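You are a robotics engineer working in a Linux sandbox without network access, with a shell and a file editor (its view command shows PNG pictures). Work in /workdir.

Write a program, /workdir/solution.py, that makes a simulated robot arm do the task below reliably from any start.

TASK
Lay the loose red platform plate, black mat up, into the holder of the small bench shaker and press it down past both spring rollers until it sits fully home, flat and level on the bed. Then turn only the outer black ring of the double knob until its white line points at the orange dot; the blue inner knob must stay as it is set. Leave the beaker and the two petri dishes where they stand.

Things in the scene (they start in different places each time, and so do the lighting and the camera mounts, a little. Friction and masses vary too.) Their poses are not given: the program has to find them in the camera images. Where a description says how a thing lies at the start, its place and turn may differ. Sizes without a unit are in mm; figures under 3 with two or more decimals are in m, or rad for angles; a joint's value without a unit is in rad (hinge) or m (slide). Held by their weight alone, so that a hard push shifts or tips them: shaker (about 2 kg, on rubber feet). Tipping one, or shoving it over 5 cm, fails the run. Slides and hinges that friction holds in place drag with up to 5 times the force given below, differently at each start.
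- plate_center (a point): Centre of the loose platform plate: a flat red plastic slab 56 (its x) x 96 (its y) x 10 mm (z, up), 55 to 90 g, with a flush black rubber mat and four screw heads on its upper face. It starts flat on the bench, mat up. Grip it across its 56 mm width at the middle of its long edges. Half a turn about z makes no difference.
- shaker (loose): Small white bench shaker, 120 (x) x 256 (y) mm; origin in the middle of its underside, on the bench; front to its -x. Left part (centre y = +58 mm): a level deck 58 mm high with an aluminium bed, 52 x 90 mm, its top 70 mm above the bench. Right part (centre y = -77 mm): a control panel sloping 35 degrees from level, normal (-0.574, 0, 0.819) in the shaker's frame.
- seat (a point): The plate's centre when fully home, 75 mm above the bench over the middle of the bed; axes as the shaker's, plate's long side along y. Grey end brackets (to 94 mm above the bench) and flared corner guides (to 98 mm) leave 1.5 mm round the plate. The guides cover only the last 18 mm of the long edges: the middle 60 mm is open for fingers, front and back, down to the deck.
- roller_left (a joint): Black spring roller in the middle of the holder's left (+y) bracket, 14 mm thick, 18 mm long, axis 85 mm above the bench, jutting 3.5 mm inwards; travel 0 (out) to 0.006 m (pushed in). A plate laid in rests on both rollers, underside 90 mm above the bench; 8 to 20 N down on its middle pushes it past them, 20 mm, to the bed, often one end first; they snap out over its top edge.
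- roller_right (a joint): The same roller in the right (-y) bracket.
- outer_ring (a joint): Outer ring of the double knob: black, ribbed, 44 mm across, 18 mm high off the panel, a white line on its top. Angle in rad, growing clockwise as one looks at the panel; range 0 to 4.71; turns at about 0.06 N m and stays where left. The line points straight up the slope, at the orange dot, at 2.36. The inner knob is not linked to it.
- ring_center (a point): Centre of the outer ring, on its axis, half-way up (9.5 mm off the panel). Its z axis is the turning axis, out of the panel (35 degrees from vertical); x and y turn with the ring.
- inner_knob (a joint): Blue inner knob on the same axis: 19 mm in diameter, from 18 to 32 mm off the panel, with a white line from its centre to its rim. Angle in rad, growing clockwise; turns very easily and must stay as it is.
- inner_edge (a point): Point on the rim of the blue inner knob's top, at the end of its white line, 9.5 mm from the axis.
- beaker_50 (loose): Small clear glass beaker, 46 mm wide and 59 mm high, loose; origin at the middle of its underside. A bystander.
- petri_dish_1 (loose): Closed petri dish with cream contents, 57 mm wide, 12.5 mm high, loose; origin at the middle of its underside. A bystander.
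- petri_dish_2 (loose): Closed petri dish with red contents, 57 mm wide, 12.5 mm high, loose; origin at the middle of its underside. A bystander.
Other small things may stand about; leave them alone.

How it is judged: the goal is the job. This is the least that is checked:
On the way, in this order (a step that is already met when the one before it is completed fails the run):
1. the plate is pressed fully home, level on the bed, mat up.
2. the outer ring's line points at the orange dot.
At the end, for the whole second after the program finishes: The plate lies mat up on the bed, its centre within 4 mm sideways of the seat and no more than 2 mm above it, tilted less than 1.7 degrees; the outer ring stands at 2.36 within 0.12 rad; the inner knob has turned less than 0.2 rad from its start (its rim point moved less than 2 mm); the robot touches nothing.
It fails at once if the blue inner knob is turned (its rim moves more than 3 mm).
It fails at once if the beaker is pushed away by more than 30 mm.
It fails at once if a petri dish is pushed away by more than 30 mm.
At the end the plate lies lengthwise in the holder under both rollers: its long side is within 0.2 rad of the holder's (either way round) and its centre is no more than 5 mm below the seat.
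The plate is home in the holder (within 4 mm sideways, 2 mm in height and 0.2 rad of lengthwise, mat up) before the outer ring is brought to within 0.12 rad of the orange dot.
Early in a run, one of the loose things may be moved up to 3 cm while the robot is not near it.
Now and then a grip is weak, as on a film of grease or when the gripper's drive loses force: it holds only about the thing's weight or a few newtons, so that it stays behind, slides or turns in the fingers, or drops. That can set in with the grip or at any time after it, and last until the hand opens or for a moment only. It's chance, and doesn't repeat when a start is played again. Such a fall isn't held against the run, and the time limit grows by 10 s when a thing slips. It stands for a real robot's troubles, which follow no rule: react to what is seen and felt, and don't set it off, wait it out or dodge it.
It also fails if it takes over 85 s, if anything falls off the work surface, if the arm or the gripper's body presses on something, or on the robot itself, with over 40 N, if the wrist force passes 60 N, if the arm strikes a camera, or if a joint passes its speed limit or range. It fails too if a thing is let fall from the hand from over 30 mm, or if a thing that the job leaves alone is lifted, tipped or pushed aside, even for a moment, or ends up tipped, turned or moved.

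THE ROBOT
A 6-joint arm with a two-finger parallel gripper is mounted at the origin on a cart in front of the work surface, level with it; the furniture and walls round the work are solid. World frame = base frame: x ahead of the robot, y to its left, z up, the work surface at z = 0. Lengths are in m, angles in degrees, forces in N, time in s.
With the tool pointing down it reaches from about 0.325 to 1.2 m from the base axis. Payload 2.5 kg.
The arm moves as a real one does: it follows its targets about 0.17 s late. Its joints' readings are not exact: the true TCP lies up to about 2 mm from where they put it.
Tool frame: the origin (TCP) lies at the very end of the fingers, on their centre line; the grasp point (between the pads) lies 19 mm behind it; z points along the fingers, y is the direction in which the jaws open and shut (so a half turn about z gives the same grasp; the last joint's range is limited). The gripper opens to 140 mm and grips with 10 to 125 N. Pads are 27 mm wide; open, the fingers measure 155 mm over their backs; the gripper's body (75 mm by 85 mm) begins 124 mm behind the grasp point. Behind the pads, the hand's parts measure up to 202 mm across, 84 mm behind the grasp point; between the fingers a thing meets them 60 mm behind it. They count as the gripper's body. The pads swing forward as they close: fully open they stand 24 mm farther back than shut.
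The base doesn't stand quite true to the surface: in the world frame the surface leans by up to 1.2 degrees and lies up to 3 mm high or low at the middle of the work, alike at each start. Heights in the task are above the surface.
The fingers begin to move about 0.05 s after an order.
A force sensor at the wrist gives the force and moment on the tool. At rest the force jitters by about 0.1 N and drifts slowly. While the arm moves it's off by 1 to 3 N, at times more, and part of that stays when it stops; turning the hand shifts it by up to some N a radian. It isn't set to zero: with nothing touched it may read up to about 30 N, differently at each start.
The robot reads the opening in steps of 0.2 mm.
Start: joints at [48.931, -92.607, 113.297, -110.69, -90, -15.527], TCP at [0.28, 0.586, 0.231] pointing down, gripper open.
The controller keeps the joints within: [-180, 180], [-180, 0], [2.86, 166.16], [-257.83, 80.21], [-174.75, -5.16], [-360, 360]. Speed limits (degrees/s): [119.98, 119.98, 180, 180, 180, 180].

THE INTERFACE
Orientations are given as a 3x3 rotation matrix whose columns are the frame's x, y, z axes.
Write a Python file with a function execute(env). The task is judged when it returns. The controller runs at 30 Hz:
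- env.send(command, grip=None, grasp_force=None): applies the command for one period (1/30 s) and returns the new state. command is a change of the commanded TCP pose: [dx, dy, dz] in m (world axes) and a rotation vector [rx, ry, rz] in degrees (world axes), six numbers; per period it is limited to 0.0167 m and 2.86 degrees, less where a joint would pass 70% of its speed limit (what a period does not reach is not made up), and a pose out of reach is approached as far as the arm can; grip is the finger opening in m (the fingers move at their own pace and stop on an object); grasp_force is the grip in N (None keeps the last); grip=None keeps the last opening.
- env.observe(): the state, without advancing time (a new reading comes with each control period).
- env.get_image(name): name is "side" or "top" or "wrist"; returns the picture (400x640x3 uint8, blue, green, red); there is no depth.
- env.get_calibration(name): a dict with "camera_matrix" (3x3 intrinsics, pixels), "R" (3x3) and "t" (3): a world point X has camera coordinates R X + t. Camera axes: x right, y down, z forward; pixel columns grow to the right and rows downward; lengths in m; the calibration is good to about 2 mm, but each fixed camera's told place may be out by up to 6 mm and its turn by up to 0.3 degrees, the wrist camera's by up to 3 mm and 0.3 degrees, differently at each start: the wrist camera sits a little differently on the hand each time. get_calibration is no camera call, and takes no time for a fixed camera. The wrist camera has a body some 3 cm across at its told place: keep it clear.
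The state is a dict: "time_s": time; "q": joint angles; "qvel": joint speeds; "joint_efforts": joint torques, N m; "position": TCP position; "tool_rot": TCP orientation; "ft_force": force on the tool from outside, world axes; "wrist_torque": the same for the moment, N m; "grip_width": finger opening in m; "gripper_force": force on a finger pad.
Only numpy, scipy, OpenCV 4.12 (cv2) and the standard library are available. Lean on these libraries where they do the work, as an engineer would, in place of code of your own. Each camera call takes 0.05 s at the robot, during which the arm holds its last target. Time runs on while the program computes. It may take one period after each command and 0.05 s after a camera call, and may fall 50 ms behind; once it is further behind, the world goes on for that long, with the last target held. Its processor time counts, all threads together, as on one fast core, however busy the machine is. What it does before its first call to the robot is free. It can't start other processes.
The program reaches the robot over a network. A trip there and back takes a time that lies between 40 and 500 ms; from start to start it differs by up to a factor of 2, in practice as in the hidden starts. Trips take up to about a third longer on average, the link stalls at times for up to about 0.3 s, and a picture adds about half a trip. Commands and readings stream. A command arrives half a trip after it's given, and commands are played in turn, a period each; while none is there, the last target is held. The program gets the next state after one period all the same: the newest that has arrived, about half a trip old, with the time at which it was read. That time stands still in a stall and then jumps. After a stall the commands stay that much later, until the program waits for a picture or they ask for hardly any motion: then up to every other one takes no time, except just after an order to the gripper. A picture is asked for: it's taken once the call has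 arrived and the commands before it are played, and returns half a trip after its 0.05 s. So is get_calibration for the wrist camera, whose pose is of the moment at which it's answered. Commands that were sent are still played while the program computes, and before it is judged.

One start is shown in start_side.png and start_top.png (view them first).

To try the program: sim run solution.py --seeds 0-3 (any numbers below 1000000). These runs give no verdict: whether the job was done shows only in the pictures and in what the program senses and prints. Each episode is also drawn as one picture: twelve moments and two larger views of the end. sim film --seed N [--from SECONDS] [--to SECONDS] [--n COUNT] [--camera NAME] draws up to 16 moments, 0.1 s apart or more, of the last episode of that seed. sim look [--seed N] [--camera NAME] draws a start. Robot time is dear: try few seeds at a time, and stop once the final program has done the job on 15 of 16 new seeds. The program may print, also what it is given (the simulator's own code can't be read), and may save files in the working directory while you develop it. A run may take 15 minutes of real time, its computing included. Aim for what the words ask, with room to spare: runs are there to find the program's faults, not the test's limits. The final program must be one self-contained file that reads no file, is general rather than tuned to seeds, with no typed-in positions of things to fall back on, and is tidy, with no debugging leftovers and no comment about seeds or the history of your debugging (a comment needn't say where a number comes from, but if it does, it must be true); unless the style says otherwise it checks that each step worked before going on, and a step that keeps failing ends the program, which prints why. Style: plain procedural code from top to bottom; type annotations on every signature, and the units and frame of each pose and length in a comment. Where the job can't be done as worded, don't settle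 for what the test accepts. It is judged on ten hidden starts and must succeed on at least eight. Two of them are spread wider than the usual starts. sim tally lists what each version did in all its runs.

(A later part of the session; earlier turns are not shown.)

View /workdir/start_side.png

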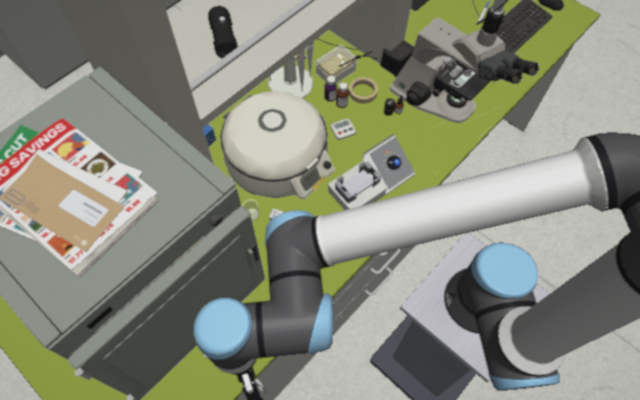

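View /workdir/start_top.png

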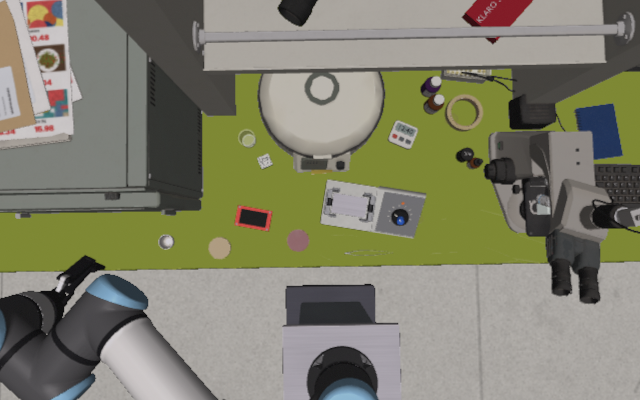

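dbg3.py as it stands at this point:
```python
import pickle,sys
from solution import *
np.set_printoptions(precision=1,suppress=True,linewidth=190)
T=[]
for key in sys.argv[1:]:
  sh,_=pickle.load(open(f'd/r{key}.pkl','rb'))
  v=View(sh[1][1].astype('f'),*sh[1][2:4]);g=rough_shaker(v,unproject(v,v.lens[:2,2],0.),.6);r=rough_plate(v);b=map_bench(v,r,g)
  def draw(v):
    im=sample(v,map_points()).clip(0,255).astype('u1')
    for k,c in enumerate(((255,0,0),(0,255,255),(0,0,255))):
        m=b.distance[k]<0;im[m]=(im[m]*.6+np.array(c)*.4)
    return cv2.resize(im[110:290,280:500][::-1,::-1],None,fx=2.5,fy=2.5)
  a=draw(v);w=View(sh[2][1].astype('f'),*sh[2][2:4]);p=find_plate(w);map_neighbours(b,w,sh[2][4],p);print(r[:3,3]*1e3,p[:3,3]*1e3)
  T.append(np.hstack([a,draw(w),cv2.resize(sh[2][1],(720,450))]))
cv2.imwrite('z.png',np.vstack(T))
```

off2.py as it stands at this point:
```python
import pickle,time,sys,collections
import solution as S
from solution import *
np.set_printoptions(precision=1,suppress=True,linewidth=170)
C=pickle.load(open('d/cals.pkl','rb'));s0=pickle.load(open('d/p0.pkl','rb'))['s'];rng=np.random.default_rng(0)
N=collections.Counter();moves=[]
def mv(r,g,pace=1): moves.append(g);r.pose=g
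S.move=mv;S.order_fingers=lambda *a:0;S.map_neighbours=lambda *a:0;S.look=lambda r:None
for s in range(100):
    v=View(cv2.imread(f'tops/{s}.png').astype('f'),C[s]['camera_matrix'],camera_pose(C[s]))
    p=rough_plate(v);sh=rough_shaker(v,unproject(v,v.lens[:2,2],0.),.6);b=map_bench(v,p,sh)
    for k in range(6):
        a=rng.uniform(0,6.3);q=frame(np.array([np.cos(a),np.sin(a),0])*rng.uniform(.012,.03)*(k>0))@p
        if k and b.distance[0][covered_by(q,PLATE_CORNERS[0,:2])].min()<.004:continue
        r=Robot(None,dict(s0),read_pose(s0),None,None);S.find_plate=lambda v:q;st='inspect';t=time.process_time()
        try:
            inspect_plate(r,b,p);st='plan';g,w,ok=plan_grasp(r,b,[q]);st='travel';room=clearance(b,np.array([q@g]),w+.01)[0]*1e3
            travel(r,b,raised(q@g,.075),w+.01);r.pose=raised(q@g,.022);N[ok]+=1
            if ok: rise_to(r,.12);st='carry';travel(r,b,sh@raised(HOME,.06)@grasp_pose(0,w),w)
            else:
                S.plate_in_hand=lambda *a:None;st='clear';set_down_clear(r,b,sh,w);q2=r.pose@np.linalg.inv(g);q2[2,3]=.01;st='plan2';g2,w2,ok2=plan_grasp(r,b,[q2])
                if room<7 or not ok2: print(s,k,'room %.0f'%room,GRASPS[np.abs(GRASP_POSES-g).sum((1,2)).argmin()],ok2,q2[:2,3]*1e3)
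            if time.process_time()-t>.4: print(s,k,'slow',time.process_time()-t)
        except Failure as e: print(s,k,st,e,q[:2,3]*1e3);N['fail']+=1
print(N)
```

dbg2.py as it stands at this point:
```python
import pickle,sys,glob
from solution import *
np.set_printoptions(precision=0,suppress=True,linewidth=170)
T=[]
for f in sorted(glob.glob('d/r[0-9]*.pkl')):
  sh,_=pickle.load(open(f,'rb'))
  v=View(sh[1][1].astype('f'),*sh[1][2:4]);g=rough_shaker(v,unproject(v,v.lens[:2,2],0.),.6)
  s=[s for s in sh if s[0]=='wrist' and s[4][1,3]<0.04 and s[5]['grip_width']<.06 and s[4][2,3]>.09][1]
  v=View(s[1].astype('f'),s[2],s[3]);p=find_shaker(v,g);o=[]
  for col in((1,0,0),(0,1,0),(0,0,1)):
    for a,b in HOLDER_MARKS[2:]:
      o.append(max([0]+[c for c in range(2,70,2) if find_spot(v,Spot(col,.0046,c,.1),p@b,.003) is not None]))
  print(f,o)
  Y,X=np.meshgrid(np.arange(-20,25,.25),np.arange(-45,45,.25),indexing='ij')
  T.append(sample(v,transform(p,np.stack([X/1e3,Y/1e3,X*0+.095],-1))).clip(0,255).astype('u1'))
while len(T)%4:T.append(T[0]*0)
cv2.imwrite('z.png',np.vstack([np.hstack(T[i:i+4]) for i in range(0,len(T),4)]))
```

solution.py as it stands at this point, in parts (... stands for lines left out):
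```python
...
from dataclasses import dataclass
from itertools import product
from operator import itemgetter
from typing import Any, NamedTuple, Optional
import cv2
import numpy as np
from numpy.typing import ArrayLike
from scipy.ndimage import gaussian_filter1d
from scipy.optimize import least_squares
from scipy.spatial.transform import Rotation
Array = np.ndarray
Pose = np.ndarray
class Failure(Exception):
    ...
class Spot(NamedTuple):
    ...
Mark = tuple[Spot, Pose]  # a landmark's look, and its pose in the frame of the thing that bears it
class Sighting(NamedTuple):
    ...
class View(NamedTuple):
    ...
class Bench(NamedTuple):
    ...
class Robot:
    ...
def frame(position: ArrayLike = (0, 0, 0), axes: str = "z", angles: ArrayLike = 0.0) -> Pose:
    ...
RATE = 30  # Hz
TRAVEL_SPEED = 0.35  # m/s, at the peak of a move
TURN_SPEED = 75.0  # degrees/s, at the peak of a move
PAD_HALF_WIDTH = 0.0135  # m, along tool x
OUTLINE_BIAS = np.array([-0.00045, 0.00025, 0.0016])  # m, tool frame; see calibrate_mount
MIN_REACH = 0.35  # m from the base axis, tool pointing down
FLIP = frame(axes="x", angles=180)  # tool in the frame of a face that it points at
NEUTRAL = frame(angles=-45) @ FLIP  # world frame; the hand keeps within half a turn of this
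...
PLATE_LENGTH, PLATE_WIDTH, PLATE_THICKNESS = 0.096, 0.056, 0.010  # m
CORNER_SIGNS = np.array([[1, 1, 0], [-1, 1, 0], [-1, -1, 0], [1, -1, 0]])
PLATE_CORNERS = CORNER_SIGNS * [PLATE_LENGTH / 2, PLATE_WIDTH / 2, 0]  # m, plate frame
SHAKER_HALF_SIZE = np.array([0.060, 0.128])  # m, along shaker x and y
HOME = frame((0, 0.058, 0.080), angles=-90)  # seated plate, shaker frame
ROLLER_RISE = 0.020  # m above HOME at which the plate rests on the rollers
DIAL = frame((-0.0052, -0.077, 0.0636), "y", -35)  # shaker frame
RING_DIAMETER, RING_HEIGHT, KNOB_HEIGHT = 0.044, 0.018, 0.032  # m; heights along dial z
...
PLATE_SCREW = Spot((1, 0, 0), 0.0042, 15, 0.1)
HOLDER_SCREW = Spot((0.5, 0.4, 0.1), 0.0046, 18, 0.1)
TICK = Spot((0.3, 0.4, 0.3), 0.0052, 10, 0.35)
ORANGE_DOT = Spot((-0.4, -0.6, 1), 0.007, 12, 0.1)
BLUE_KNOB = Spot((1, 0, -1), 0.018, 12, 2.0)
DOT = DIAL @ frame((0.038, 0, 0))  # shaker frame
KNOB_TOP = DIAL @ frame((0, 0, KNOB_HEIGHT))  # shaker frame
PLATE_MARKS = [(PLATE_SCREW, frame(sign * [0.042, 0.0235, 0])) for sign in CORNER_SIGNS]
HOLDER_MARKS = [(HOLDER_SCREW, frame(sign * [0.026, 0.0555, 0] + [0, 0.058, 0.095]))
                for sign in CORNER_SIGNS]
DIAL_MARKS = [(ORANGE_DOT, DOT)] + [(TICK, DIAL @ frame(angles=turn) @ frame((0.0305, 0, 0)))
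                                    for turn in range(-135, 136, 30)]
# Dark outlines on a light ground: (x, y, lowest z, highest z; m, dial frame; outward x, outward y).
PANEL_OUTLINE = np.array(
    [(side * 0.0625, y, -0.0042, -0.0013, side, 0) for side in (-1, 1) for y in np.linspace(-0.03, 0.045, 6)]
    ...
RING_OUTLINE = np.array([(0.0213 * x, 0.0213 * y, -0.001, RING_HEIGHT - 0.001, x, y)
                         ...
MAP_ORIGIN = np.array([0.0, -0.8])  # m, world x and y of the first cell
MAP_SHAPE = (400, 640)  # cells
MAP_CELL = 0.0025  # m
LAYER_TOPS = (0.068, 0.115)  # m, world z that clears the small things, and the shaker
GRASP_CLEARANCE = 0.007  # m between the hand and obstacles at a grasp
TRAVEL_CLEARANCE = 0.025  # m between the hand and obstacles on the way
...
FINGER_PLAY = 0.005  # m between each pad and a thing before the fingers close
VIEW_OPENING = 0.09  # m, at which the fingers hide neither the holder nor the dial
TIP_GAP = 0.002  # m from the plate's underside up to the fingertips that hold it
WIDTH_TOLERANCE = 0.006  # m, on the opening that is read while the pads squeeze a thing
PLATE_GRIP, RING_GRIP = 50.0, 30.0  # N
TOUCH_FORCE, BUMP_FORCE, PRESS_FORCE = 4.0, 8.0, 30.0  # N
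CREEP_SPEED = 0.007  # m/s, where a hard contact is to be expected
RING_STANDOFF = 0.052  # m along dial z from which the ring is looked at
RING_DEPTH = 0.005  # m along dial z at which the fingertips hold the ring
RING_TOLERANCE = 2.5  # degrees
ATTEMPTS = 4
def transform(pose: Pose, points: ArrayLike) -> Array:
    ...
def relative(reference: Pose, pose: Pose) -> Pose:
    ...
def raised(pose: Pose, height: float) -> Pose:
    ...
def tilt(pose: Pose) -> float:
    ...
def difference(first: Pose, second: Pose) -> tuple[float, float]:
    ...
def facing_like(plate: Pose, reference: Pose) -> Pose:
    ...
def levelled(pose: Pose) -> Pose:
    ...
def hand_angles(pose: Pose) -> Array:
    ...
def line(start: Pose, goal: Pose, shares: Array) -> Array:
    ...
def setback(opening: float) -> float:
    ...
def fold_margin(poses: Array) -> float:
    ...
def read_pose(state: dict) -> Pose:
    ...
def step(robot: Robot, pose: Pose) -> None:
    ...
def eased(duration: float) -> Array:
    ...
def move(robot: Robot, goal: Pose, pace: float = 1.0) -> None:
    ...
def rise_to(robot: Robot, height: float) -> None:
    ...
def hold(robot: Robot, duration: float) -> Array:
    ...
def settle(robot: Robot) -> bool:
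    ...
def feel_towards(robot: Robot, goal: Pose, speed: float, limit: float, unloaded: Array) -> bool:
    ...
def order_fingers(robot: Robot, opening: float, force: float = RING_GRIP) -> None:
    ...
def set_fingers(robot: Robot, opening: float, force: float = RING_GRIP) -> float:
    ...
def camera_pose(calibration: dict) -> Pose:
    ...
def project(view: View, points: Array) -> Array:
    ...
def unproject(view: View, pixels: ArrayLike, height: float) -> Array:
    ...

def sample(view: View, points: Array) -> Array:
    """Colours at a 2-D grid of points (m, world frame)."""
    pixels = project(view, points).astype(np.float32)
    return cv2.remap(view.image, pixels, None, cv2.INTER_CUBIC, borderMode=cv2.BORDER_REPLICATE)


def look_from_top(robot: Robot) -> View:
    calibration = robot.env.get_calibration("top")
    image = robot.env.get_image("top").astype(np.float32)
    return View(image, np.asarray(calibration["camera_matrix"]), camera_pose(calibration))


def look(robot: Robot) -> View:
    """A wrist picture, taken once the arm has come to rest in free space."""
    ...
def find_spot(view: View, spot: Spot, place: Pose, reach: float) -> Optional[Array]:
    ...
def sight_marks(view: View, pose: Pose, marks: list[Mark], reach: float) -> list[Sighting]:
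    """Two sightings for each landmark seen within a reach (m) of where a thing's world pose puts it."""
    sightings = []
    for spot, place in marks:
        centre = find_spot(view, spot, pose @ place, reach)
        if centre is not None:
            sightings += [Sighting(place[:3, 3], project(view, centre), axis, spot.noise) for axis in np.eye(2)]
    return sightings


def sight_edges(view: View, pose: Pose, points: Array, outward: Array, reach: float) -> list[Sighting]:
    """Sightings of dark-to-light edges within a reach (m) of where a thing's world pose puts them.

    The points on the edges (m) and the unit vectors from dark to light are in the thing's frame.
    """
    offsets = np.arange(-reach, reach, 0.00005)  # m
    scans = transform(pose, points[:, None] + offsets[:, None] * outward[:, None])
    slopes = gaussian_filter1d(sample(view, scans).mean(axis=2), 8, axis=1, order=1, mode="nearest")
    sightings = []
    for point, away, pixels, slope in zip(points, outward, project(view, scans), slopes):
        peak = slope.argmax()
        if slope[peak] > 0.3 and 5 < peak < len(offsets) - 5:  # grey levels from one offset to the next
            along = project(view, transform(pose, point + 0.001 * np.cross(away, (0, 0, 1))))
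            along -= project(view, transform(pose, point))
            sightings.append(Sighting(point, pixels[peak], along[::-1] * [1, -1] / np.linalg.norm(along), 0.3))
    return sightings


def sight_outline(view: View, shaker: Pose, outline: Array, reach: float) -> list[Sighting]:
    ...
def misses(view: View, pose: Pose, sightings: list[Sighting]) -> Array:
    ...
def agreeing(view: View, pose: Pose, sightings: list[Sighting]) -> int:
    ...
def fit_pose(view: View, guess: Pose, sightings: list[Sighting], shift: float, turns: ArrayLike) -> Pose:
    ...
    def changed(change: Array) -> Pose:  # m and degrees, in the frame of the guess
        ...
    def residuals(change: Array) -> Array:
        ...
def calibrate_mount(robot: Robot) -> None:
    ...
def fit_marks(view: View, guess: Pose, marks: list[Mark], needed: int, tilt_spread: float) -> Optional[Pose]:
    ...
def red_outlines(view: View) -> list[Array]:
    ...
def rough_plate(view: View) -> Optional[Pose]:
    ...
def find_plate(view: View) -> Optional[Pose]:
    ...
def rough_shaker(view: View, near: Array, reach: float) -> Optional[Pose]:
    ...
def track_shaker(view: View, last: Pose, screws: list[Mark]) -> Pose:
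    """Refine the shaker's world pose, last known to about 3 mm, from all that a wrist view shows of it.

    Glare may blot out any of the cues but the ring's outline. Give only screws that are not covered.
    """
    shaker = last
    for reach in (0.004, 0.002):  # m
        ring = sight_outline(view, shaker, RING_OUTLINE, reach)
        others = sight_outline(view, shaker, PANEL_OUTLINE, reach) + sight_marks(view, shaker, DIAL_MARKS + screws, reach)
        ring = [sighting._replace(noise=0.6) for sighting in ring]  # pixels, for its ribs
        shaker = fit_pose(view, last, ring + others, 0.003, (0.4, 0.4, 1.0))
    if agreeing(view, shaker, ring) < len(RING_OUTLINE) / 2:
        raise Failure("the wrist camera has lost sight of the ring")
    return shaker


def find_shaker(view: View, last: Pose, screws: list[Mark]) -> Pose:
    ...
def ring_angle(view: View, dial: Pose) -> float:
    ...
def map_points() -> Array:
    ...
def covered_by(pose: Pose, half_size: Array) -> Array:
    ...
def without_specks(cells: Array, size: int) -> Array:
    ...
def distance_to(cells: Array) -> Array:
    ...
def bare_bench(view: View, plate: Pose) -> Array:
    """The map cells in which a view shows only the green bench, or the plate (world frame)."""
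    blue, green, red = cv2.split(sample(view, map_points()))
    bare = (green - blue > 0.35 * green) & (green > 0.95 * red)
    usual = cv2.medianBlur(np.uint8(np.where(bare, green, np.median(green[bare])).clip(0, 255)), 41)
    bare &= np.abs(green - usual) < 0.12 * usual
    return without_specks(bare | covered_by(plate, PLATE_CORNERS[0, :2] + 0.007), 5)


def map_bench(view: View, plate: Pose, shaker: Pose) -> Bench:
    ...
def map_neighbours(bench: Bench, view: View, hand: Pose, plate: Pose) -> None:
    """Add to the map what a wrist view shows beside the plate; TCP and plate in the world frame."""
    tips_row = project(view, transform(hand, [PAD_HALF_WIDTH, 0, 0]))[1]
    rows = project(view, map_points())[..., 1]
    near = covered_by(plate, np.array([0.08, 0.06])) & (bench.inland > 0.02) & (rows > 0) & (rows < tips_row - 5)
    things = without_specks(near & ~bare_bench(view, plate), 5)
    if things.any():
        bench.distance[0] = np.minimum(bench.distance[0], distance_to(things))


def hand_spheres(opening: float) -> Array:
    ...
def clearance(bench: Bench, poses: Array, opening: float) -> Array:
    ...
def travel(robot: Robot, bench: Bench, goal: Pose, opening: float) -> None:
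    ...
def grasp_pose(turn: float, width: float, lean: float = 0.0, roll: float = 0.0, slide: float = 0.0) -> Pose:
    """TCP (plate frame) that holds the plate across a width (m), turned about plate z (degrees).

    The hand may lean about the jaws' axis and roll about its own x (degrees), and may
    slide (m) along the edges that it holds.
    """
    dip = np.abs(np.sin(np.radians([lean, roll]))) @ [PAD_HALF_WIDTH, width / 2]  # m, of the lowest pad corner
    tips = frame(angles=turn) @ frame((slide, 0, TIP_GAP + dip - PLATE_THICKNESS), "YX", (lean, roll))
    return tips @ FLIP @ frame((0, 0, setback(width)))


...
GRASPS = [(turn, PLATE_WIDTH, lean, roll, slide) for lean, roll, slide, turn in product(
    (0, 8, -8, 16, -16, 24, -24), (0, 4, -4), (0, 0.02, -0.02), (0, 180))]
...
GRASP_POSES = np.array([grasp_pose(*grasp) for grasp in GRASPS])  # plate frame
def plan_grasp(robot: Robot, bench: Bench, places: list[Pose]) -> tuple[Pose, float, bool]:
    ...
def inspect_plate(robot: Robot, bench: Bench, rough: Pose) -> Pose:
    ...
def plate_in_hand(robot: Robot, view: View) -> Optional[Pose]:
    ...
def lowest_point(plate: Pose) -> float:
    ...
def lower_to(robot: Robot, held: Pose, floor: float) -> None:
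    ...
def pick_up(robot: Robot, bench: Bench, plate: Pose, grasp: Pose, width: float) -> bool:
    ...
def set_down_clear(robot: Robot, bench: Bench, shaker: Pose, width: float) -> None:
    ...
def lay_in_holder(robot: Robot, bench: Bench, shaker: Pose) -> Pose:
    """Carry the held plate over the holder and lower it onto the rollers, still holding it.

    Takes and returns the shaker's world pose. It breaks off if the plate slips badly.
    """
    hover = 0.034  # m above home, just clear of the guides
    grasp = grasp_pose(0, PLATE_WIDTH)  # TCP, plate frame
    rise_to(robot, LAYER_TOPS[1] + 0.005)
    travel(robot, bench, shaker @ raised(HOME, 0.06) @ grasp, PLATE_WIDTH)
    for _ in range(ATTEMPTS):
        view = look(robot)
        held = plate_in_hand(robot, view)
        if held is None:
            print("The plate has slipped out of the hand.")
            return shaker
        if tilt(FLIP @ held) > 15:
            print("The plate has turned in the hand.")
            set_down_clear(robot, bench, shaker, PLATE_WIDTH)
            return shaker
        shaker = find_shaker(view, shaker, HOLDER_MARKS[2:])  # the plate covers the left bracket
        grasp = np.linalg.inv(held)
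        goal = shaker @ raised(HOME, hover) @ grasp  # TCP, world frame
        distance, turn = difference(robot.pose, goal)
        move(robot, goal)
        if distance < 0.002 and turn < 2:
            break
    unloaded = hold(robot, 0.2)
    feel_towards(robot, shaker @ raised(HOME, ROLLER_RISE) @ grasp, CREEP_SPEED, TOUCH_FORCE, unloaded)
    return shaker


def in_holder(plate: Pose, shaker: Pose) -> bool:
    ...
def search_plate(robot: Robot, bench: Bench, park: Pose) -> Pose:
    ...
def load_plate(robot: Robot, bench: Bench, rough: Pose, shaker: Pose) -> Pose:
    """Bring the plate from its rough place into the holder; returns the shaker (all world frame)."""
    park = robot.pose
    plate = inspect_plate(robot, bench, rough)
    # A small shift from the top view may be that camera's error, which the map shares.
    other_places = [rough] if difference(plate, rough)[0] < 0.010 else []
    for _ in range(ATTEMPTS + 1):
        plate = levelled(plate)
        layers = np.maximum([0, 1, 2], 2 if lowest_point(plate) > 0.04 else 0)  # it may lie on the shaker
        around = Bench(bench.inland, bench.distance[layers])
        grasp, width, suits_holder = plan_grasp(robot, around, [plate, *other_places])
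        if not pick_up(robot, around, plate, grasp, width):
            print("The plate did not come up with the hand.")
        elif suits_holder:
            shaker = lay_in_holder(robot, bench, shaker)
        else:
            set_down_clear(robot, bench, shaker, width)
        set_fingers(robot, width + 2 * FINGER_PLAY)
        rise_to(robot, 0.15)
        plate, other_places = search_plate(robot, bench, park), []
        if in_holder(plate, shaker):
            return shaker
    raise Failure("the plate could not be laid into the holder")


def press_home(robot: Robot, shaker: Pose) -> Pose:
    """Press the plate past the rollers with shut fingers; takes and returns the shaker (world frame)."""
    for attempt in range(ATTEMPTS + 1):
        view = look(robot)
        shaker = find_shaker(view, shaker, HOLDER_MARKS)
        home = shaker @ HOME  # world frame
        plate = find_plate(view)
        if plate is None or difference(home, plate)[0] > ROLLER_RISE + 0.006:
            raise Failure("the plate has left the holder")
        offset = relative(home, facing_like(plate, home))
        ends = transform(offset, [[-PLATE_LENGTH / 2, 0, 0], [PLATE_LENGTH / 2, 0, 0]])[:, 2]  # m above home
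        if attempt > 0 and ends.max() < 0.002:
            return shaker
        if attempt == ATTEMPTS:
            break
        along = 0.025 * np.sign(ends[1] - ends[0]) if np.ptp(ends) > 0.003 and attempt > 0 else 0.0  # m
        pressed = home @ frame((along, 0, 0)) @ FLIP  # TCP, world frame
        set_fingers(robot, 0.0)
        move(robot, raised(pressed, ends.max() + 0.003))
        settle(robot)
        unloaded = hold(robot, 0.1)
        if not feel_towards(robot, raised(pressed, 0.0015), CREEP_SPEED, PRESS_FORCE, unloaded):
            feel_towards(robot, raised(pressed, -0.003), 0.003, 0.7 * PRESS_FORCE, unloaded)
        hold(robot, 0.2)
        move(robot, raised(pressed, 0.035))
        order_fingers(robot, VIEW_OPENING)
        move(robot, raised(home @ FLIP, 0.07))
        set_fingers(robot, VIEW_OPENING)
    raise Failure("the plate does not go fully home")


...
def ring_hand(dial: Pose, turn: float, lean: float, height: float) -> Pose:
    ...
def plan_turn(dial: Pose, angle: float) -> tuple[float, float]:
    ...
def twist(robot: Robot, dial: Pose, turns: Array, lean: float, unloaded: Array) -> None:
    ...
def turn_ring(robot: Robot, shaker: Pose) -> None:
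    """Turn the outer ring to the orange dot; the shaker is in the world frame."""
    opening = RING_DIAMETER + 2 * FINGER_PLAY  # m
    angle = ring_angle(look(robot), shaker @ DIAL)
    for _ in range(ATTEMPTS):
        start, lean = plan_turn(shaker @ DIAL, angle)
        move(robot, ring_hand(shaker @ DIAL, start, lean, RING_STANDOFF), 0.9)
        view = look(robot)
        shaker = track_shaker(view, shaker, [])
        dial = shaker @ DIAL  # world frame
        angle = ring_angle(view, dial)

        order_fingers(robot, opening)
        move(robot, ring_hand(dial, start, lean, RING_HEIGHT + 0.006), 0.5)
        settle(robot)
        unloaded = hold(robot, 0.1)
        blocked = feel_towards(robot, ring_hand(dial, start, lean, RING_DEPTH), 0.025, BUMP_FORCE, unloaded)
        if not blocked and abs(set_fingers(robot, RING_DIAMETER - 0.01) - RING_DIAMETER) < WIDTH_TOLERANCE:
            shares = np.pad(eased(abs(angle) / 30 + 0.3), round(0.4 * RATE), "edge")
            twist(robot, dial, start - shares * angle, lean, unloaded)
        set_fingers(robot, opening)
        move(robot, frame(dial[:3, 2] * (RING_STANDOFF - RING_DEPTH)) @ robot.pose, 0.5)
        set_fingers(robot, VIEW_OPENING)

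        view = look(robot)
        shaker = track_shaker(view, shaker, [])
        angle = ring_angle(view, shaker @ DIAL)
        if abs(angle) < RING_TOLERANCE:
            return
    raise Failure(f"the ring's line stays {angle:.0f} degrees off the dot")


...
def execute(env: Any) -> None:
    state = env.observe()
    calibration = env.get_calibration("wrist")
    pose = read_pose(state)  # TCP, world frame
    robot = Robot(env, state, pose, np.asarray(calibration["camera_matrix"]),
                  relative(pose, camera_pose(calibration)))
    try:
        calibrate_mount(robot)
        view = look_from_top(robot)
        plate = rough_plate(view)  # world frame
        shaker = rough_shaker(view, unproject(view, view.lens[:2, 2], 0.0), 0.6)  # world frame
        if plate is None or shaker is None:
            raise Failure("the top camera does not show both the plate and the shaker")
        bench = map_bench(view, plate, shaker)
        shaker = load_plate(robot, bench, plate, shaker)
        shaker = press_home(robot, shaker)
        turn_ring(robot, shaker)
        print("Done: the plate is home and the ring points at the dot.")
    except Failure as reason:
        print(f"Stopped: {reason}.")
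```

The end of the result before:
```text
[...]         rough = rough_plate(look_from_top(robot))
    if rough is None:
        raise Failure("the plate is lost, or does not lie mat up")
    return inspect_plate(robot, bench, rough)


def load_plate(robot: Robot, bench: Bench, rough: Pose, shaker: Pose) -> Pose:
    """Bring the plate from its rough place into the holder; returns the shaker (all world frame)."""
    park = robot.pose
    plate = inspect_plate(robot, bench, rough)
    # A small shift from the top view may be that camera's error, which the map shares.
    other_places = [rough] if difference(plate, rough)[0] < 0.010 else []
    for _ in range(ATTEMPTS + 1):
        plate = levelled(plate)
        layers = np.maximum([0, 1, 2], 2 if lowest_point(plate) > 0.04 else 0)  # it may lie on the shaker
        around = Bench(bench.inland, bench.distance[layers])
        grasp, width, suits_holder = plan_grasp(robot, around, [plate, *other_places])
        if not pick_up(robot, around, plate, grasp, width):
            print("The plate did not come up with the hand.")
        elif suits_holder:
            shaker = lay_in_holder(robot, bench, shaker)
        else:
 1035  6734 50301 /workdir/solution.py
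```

```bash
cd /workdir; cat > e8.py <<'E'
exec(open('ed.py').read())
fn('travel','''
def is_clear(bench: Bench, poses: Array, opening: float) -> bool:
    """Whether a path of TCP poses (world frame) has room at an opening (m); its ends may be tight."""
    room = clearance(bench, poses, opening)  # m
    needed = np.full_like(room, TRAVEL_CLEARANCE)
    for end in (0, -1):
        away = np.linalg.norm(poses[:, :2, 3] - poses[end, :2, 3], axis=1)  # m
        needed = np.minimum(needed, room[end] + 0.15 * away)
    return bool(np.all(room >= needed - 0.004))


def travel(robot: Robot, bench: Bench, goal: Pose, opening: float) -> None:
    """Go to a TCP pose (world frame) with an opening (m), by a detour if the straight way is tight."""
    start, shares = robot.pose, np.linspace(0, 1, 25)
    if is_clear(bench, line(start, goal, shares), opening):
        move(robot, goal)
        return
    points = map_points()[::16, ::16].reshape(-1, 3)  # m, world frame
    points = points[np.linalg.norm(points, axis=1) > MIN_REACH]
    points[:, 2] = max(start[2, 3], goal[2, 3])
    lengths = sum(np.linalg.norm(points - end[:3, 3], axis=1) for end in (start, goal))
    for point, via in product(points[np.argsort(lengths)[:150]], line(start, goal, np.array([0.5, 1, 0]))):
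        via[:3, 3] = point
        if is_clear(bench, np.concatenate([line(start, via, shares), line(via, goal, shares)]), opening):
            move(robot, via)
            move(robot, goal)
            return
    raise Failure("there is no clear way for the hand")
''')
rep("""    travel(robot, bench, shaker @ raised(HOME, 0.06) @ grasp, PLATE_WIDTH)
    for _ in range(ATTEMPTS):
""","""    overlook = HOME @ frame((0.025, 0, 0.06))  # plate, shaker frame; the dial is well within view
    travel(robot, bench, shaker @ overlook @ grasp, PLATE_WIDTH)
    for attempt in range(ATTEMPTS):
""")
rep("""        shaker = find_shaker(view, shaker, HOLDER_MARKS[2:])  # the plate covers the left bracket
""","""        uncovered = HOLDER_MARKS[2:] if attempt > 0 else []  # the right bracket's, once over the seat
        shaker = find_shaker(view, shaker, uncovered)
""")
rep("""        if distance < 0.002 and turn < 2:
            break
""","""        if distance < 0.002 and turn < 2:
            break
    else:
        raise Failure("the plate cannot be lined up with the holder")
""")
rep("""        if attempt > 0 and ends.max() < 0.002:
""","""        if attempt > 0 and ends.max() < 0.0025 and np.ptp(ends) < 0.0025:
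            print(f"The plate is home: its ends are {ends[0] * 1000:+.1f} and {ends[1] * 1000:+.1f} mm high.")
""")
rep("""        if abs(angle) < RING_TOLERANCE:
""","""        if abs(angle) < RING_TOLERANCE:
            print(f"The ring's line is {angle:+.1f} degrees from the dot.")
""")
rep('print("Done: the plate is home and the ring points at the dot.")','print("Done.")')
rep('"The plate did not come up with the hand."','"The plate was not picked up; looking for it again."')
rep("""            set_down_clear(robot, bench, shaker, width)
""","""            print("The plate lay in a tight spot; moving it into the open first.")
            set_down_clear(robot, bench, shaker, width)
""")
rep("""            sightings += [Sighting(place[:3, 3], project(view, centre), axis, spot.noise) for axis in np.eye(2)]
""","""            pixel = project(view, centre)
            sightings += [Sighting(place[:3, 3], pixel, axis, spot.noise) for axis in np.eye(2)]
""")
rep("""            sightings.append(Sighting(point, pixels[peak], along[::-1] * [1, -1] / np.linalg.norm(along), 0.3))
""","""            across = along[::-1] * [1, -1] / np.linalg.norm(along)
            sightings.append(Sighting(point, pixels[peak], across, 0.3))
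""")
rep("""        others = sight_outline(view, shaker, PANEL_OUTLINE, reach) + sight_marks(view, shaker, DIAL_MARKS + screws, reach)
        ring = [sighting._replace(noise=0.6) for sighting in ring]  # pixels, for its ribs
        shaker = fit_pose(view, last, ring + others,""","""        ring = [sighting._replace(noise=0.6) for sighting in ring]  # pixels, for its ribs
        panel = sight_outline(view, shaker, PANEL_OUTLINE, reach)
        marks = sight_marks(view, shaker, DIAL_MARKS + screws, reach)
        shaker = fit_pose(view, last, ring + panel + marks,""")
rep("""    near = covered_by(plate, np.array([0.08, 0.06])) & (bench.inland > 0.02) & (rows > 0) & (rows < tips_row - 5)
    things = without_specks(near & ~bare""","""    visible = (rows > 0) & (rows < tips_row - 5)
    near = covered_by(plate, np.array([0.08, 0.06])) & (bench.inland > 0.02)
    things = without_specks(visible & near & ~bare""")
rep("# m, of the lowest pad corner","# m, lowest pad corner")
rep("""        layers = np.maximum([0, 1, 2], 2 if lowest_point(plate) > 0.04 else 0)  # it may lie on the shaker
        around = Bench(bench.inland, bench.distance[layers])
""","""        on_shaker = lowest_point(plate) > 0.04  # then only the tall things are in the way
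        around = Bench(bench.inland, bench.distance[[2, 2, 2]]) if on_shaker else bench
""")
rep("def look_from_top(robot: Robot) -> View:\n",'def look_from_top(robot: Robot) -> View:\n    """A picture from the fixed camera above the bench."""\n')
rep("PLATE_MARKS = [","# Poses (m) in the plate frame for PLATE_MARKS, and in the shaker frame for the others.\nPLATE_MARKS = [")
open('solution.py','w').write(s)
E
python3 e8.py; sed -i 's/sh@raised(HOME,.06)@grasp_pose/sh@HOME@frame((.025,0,.06))@grasp_pose/' off2.py; python3 off2.py; cat > deg.py <<'E'
import pickle,glob,collections
from solution import *
np.set_printoptions(precision=1,suppress=True,linewidth=190)
rng=np.random.default_rng(0)
D={'none':lambda i:i,'dark':lambda i:i*.55+rng.normal(0,2,i.shape),'bright':lambda i:i*1.35,'haze':lambda i:i*.7+.3*np.array([120,150,145]),'blur':lambda i:cv2.GaussianBlur(i,(0,0),.9),'warm':lambda i:i*[.85,1,1.12],'cool':lambda i:i*[1.15,1,.88]}
C=pickle.load(open('d/cals.pkl','rb'));R=[pickle.load(open(f,'rb'))[0] for f in glob.glob('d/r[0-9]*.pkl')];ref={}
for n,f in D.items():
    N=collections.Counter();g=lambda im:f(im.astype('f')).clip(0,255).astype('f')
    for s in range(100):
        v=View(g(cv2.imread(f'tops/{s}.png')),C[s]['camera_matrix'],camera_pose(C[s]))
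        p=rough_plate(v);sh=rough_shaker(v,unproject(v,v.lens[:2,2],0.),.6);N['top plate']+=p is None;N['top shaker']+=sh is None
        if p is not None and sh is not None and s%3==0:
            b=map_bench(v,p,sh);a=(b.distance[:,120:270,200:480]<0).sum((1,2));ref.setdefault(s,a);N['map']+=bool(np.abs(a/ref[s]-1).max()>.1)
    for k,sh in enumerate(R):
        v=View(sh[1][1].astype('f'),*sh[1][2:4]);q=rough_shaker(v,unproject(v,v.lens[:2,2],0.),.6);q0=q
        s=sh[0]
        class E:
            def get_image(_,n):return g(s[1])
        r=Robot(E(),dict(s[5],position=s[4][:3,3],tool_rot=s[4][:3,:3]),s[4],s[2],relative(s[4],s[3]))
        try: calibrate_mount(r);N['mount err']=max(N['mount err'],round(np.abs(r.mount-relative(sh[2][4],sh[2][3]))[:3,3].max()*1e3,2))
        except Failure: N['mount']+=1
        for j,s in enumerate(sh[2:]):
            if s[0]=='top':continue
            v=View(g(s[1]),s[2],s[3]);ring=tilt(s[4]@FLIP)>25
            if not ring: N['views']+=1;N['plate']+=find_plate(v) is None
            try:
                if ring: q=track_shaker(v,q,[]);a=ring_angle(v,q@DIAL);ref.setdefault((k,j),a);N['ang']=max(N['ang'],round(abs(a-ref[k,j]),1))
                elif s[4][1,3]<0.01 and s[4][2,3]>.095: q=find_shaker(v,q,[]);a=(q@HOME)[:3,3];ref.setdefault((k,j),a);N['xy']=max(N['xy'],round(np.abs(a-ref[k,j])[:2].max()*1e3,1));N['z']=max(N['z'],round(np.abs(a-ref[k,j])[2]*1e3,1))
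            except Failure as e: N[str(e)[-12:]]+=1
        if n=='none': print(((q@DIAL)-(q0@DIAL))[:2,3]*1e3,end='')
    print('\n',n,{k:float(v) for k,v in N.items() if v})
for x,y,a in((.44,-.13,-15),(.42,-.13,-15),(.42,-.11,-20),(.40,-.13,-15),(.40,-.2,20),(.41,-.09,0)):
    try: print(x,y,a,plan_turn(frame((x,y,.0636),'ZY',(a,-35)),100))
    except Failure: print(x,y,a,'no')
E
python3 deg.py
```

```text
16 5 room 5 (0, 0.056, 0, 4, 0) True [457.5  77.7]
19 2 room 5 (180, 0.056, 0, 0, 0.02) True [496.4 273.9]
Counter({True: 514, False: 62})
[ 5.9 -9.1][ 6.2 -4.3][-0.  4.][ 0.9 -0.2][5.5 0.8][-3.8  4.9][-1.8 -1.9][-3.3 -4.6][ 1.8 -6.4][ 2.5 -1.1][5.7 4.1][ 1.9 -2.3][-3.3 -2.5]
 none {'mount err': 1.59, 'views': 163.0, 'plate': 4.0, 't the shaker': 3.0}

 dark {'mount err': 1.54, 'views': 163.0, 'plate': 5.0, 'xy': 0.2, 'z': 0.4, 'ang': 0.2, 't the shaker': 3.0}

 bright {'mount err': 1.59, 'views': 163.0, 'plate': 4.0, 'xy': 0.5, 'z': 3.5, 'ang': 0.3, 't the shaker': 3.0}

 haze {'mount err': 1.59, 'views': 163.0, 'plate': 4.0, 'xy': 0.2, 'z': 0.3, 'ang': 0.1, 't the shaker': 3.0}

 blur {'mount err': 1.67, 'views': 163.0, 'plate': 5.0, 'xy': 0.2, 'z': 0.6, 'ang': 0.2, 't the shaker': 3.0}

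 warm {'map': 12.0, 'mount err': 1.59, 'views': 163.0, 'plate': 4.0, 'xy': 0.2, 'z': 0.4, 'ang': 0.1, 't the shaker': 3.0}

 cool {'top shaker': 1.0, 'mount err': 1.6, 'views': 163.0, 'plate': 4.0, 'xy': 0.2, 'z': 0.5, 'ang': 0.1, 't the shaker': 3.0}
0.44 -0.13 -15 (30.0, 8)
0.42 -0.13 -15 (50.0, 12)
0.42 -0.11 -20 (50.0, 12)
0.4 -0.13 -15 (30.0, 12)
0.4 -0.2 20 (50.0, 0)
0.41 -0.09 0 (10.0, 8)
```

```bash
cd /workdir; cat > e9.py <<'E'
exec(open('ed.py').read())
rep("green > 0.95 * red","green > 0.85 * red")
rep("np.array([0.08, 0.06])) &","np.array([0.1, 0.1])) &")
rep("""    if things.any():
        bench.distance[0] = np.minimum(bench.distance[0], distance_to(things))
""","""    big = things & (bench.distance[2] < 0.01)  # m, by which the top view may misplace them
    for layer, cells in enumerate((things, big, big)):
        if cells.any():
            bench.distance[layer] = np.minimum(bench.distance[layer], distance_to(cells))
""")
open('solution.py','w').write(s)
E
python3 e9.py; sed -i "s/N\['plate'\]+=find_plate(v) is None/bad=find_plate(v) is None;N['plate']+=bad;(n=='none' and bad) and BAD.append(s[1])/; s/except Failure as e: N\[str(e)\[-12:\]\]+=1/except Failure as e: N[str(e)[-12:]]+=1;n=='none' and BAD.append(s[1])/; s/^rng=/BAD=[];rng=/; s/N\['top shaker'\]+=sh is None/&;sh is None and print('seed',s)/" deg.py; echo "BAD+=[BAD[0]*0]*(-len(BAD)%3);cv2.imwrite('z.png',np.vstack([np.hstack(BAD[i:i+3]) for i in range(0,len(BAD),3)]))" >> deg.py; python3 deg.py | grep -v '^$' | head -10; cp z.png m1.png; python3 dbg3.py 4337304 4274046 4608971
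```

View /workdir/m1.png

View /workdir/z.png

```text
[ 5.9 -9.1][ 6.2 -4.3][-0.  4.][ 0.9 -0.2][5.5 0.8][-3.8  4.9][-1.8 -1.9][-3.3 -4.6][ 1.8 -6.4][ 2.5 -1.1][5.7 4.1][ 1.9 -2.3][-3.3 -2.5]
 none {'mount err': 1.59, 'views': 163.0, 'plate': 4.0, 't the shaker': 3.0}
 dark {'mount err': 1.54, 'views': 163.0, 'plate': 5.0, 'xy': 0.2, 'z': 0.4, 'ang': 0.2, 't the shaker': 3.0}
 bright {'mount err': 1.59, 'views': 163.0, 'plate': 4.0, 'xy': 0.5, 'z': 3.5, 'ang': 0.3, 't the shaker': 3.0}
 haze {'mount err': 1.59, 'views': 163.0, 'plate': 4.0, 'xy': 0.2, 'z': 0.3, 'ang': 0.1, 't the shaker': 3.0}
 blur {'mount err': 1.67, 'views': 163.0, 'plate': 5.0, 'xy': 0.2, 'z': 0.6, 'ang': 0.2, 't the shaker': 3.0}
 warm {'mount err': 1.59, 'views': 163.0, 'plate': 4.0, 'xy': 0.2, 'z': 0.4, 'ang': 0.1, 't the shaker': 3.0}
seed 71
 cool {'top shaker': 1.0, 'mount err': 1.6, 'views': 163.0, 'plate': 4.0, 'xy': 0.2, 'z': 0.5, 'ang': 0.1, 't the shaker': 3.0}
0.44 -0.13 -15 (30.0, 8)
[495.5  45.6  10. ] [495.1  32.5   9.1]
[579.7 309.4  10. ] [602.6 324.9  10.7]
[614.7 329.6  10. ] [613.1 313.2  10.4]
```

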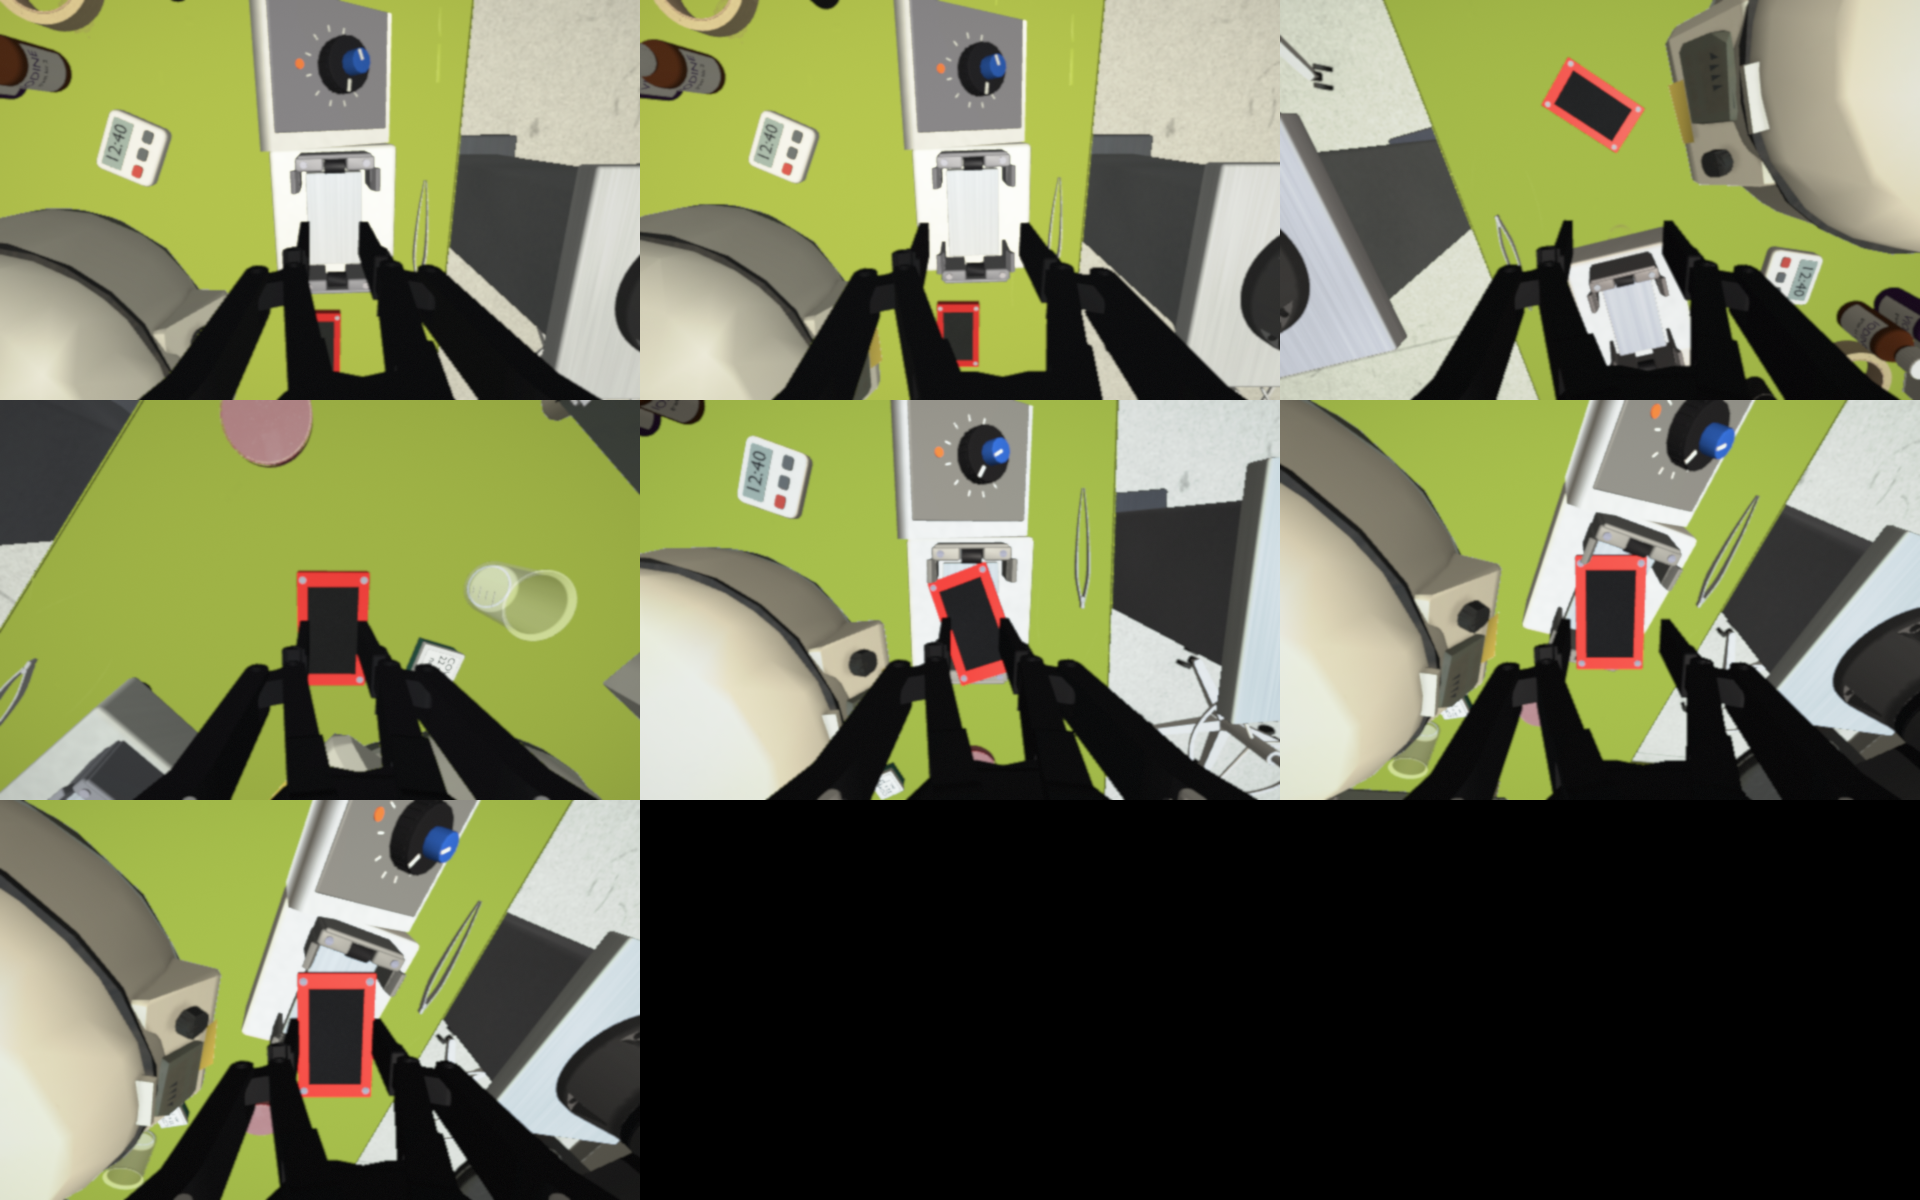

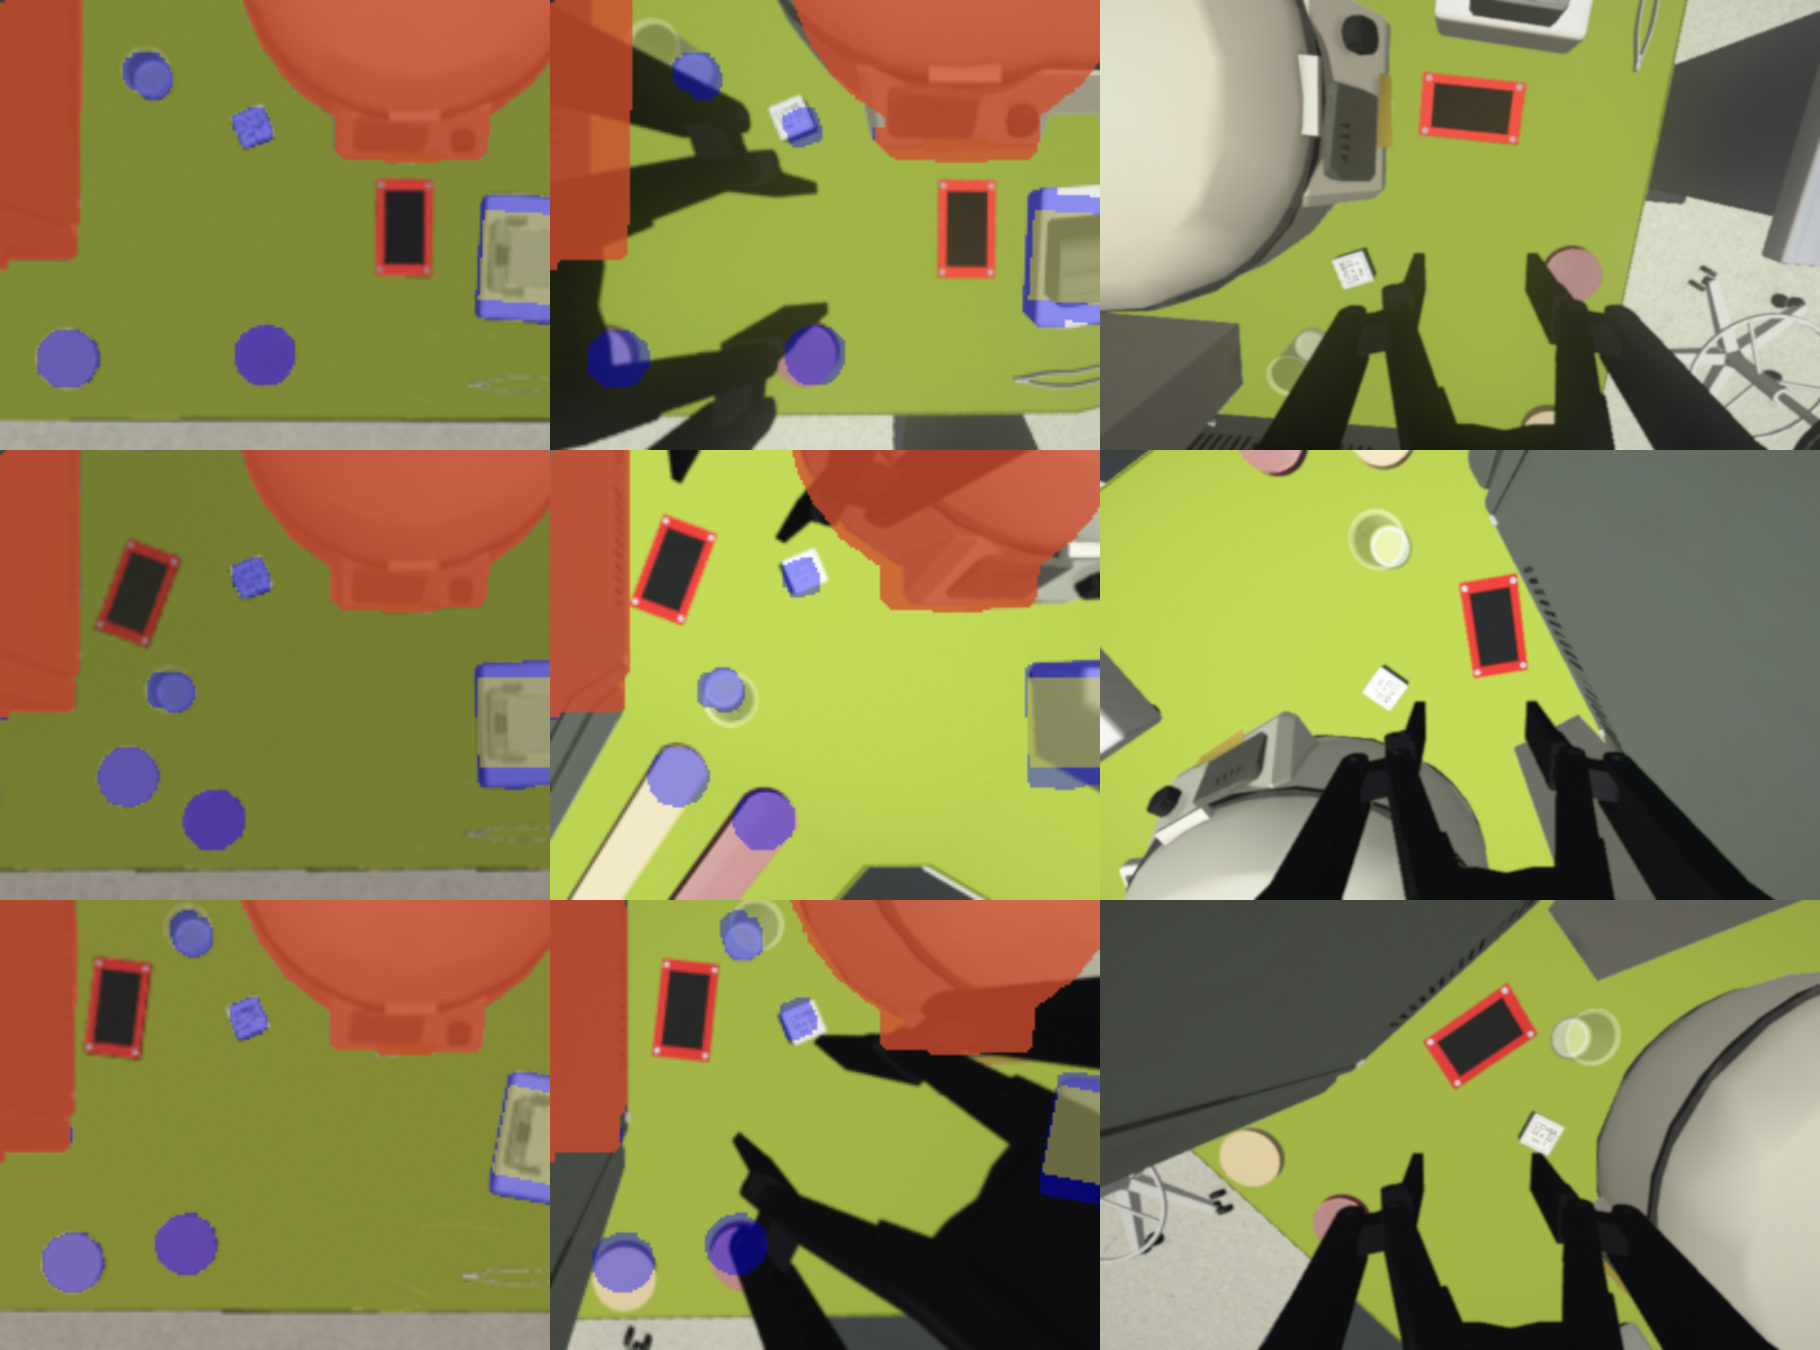

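```bash
cd /workdir; python3 -c "
import pickle,cv2,numpy as np
p=pickle.load(open('d/p0.pkl','rb'))
cv2.imwrite('z.png',np.hstack([cv2.resize(p['top'][0][0:160,140:380],None,fx=4,fy=4,interpolation=2),cv2.resize(p['side'][0][20:180,120:360],None,fx=4,fy=4,interpolation=2)]))
print(pickle.load(open('d/r4274046.pkl','rb'))[0][2][4])"
```

View /workdir/z.png

```text
[[-8.66025404e-01  5.00000000e-01  6.12323400e-17  6.31630165e-01]
 [ 5.00000000e-01  8.66025404e-01  1.06057524e-16  2.79402347e-01]
 [ 0.00000000e+00  1.22464680e-16 -1.00000000e+00  1.35000000e-01]
 [ 0.00000000e+00  0.00000000e+00  0.00000000e+00  1.00000000e+00]]
```

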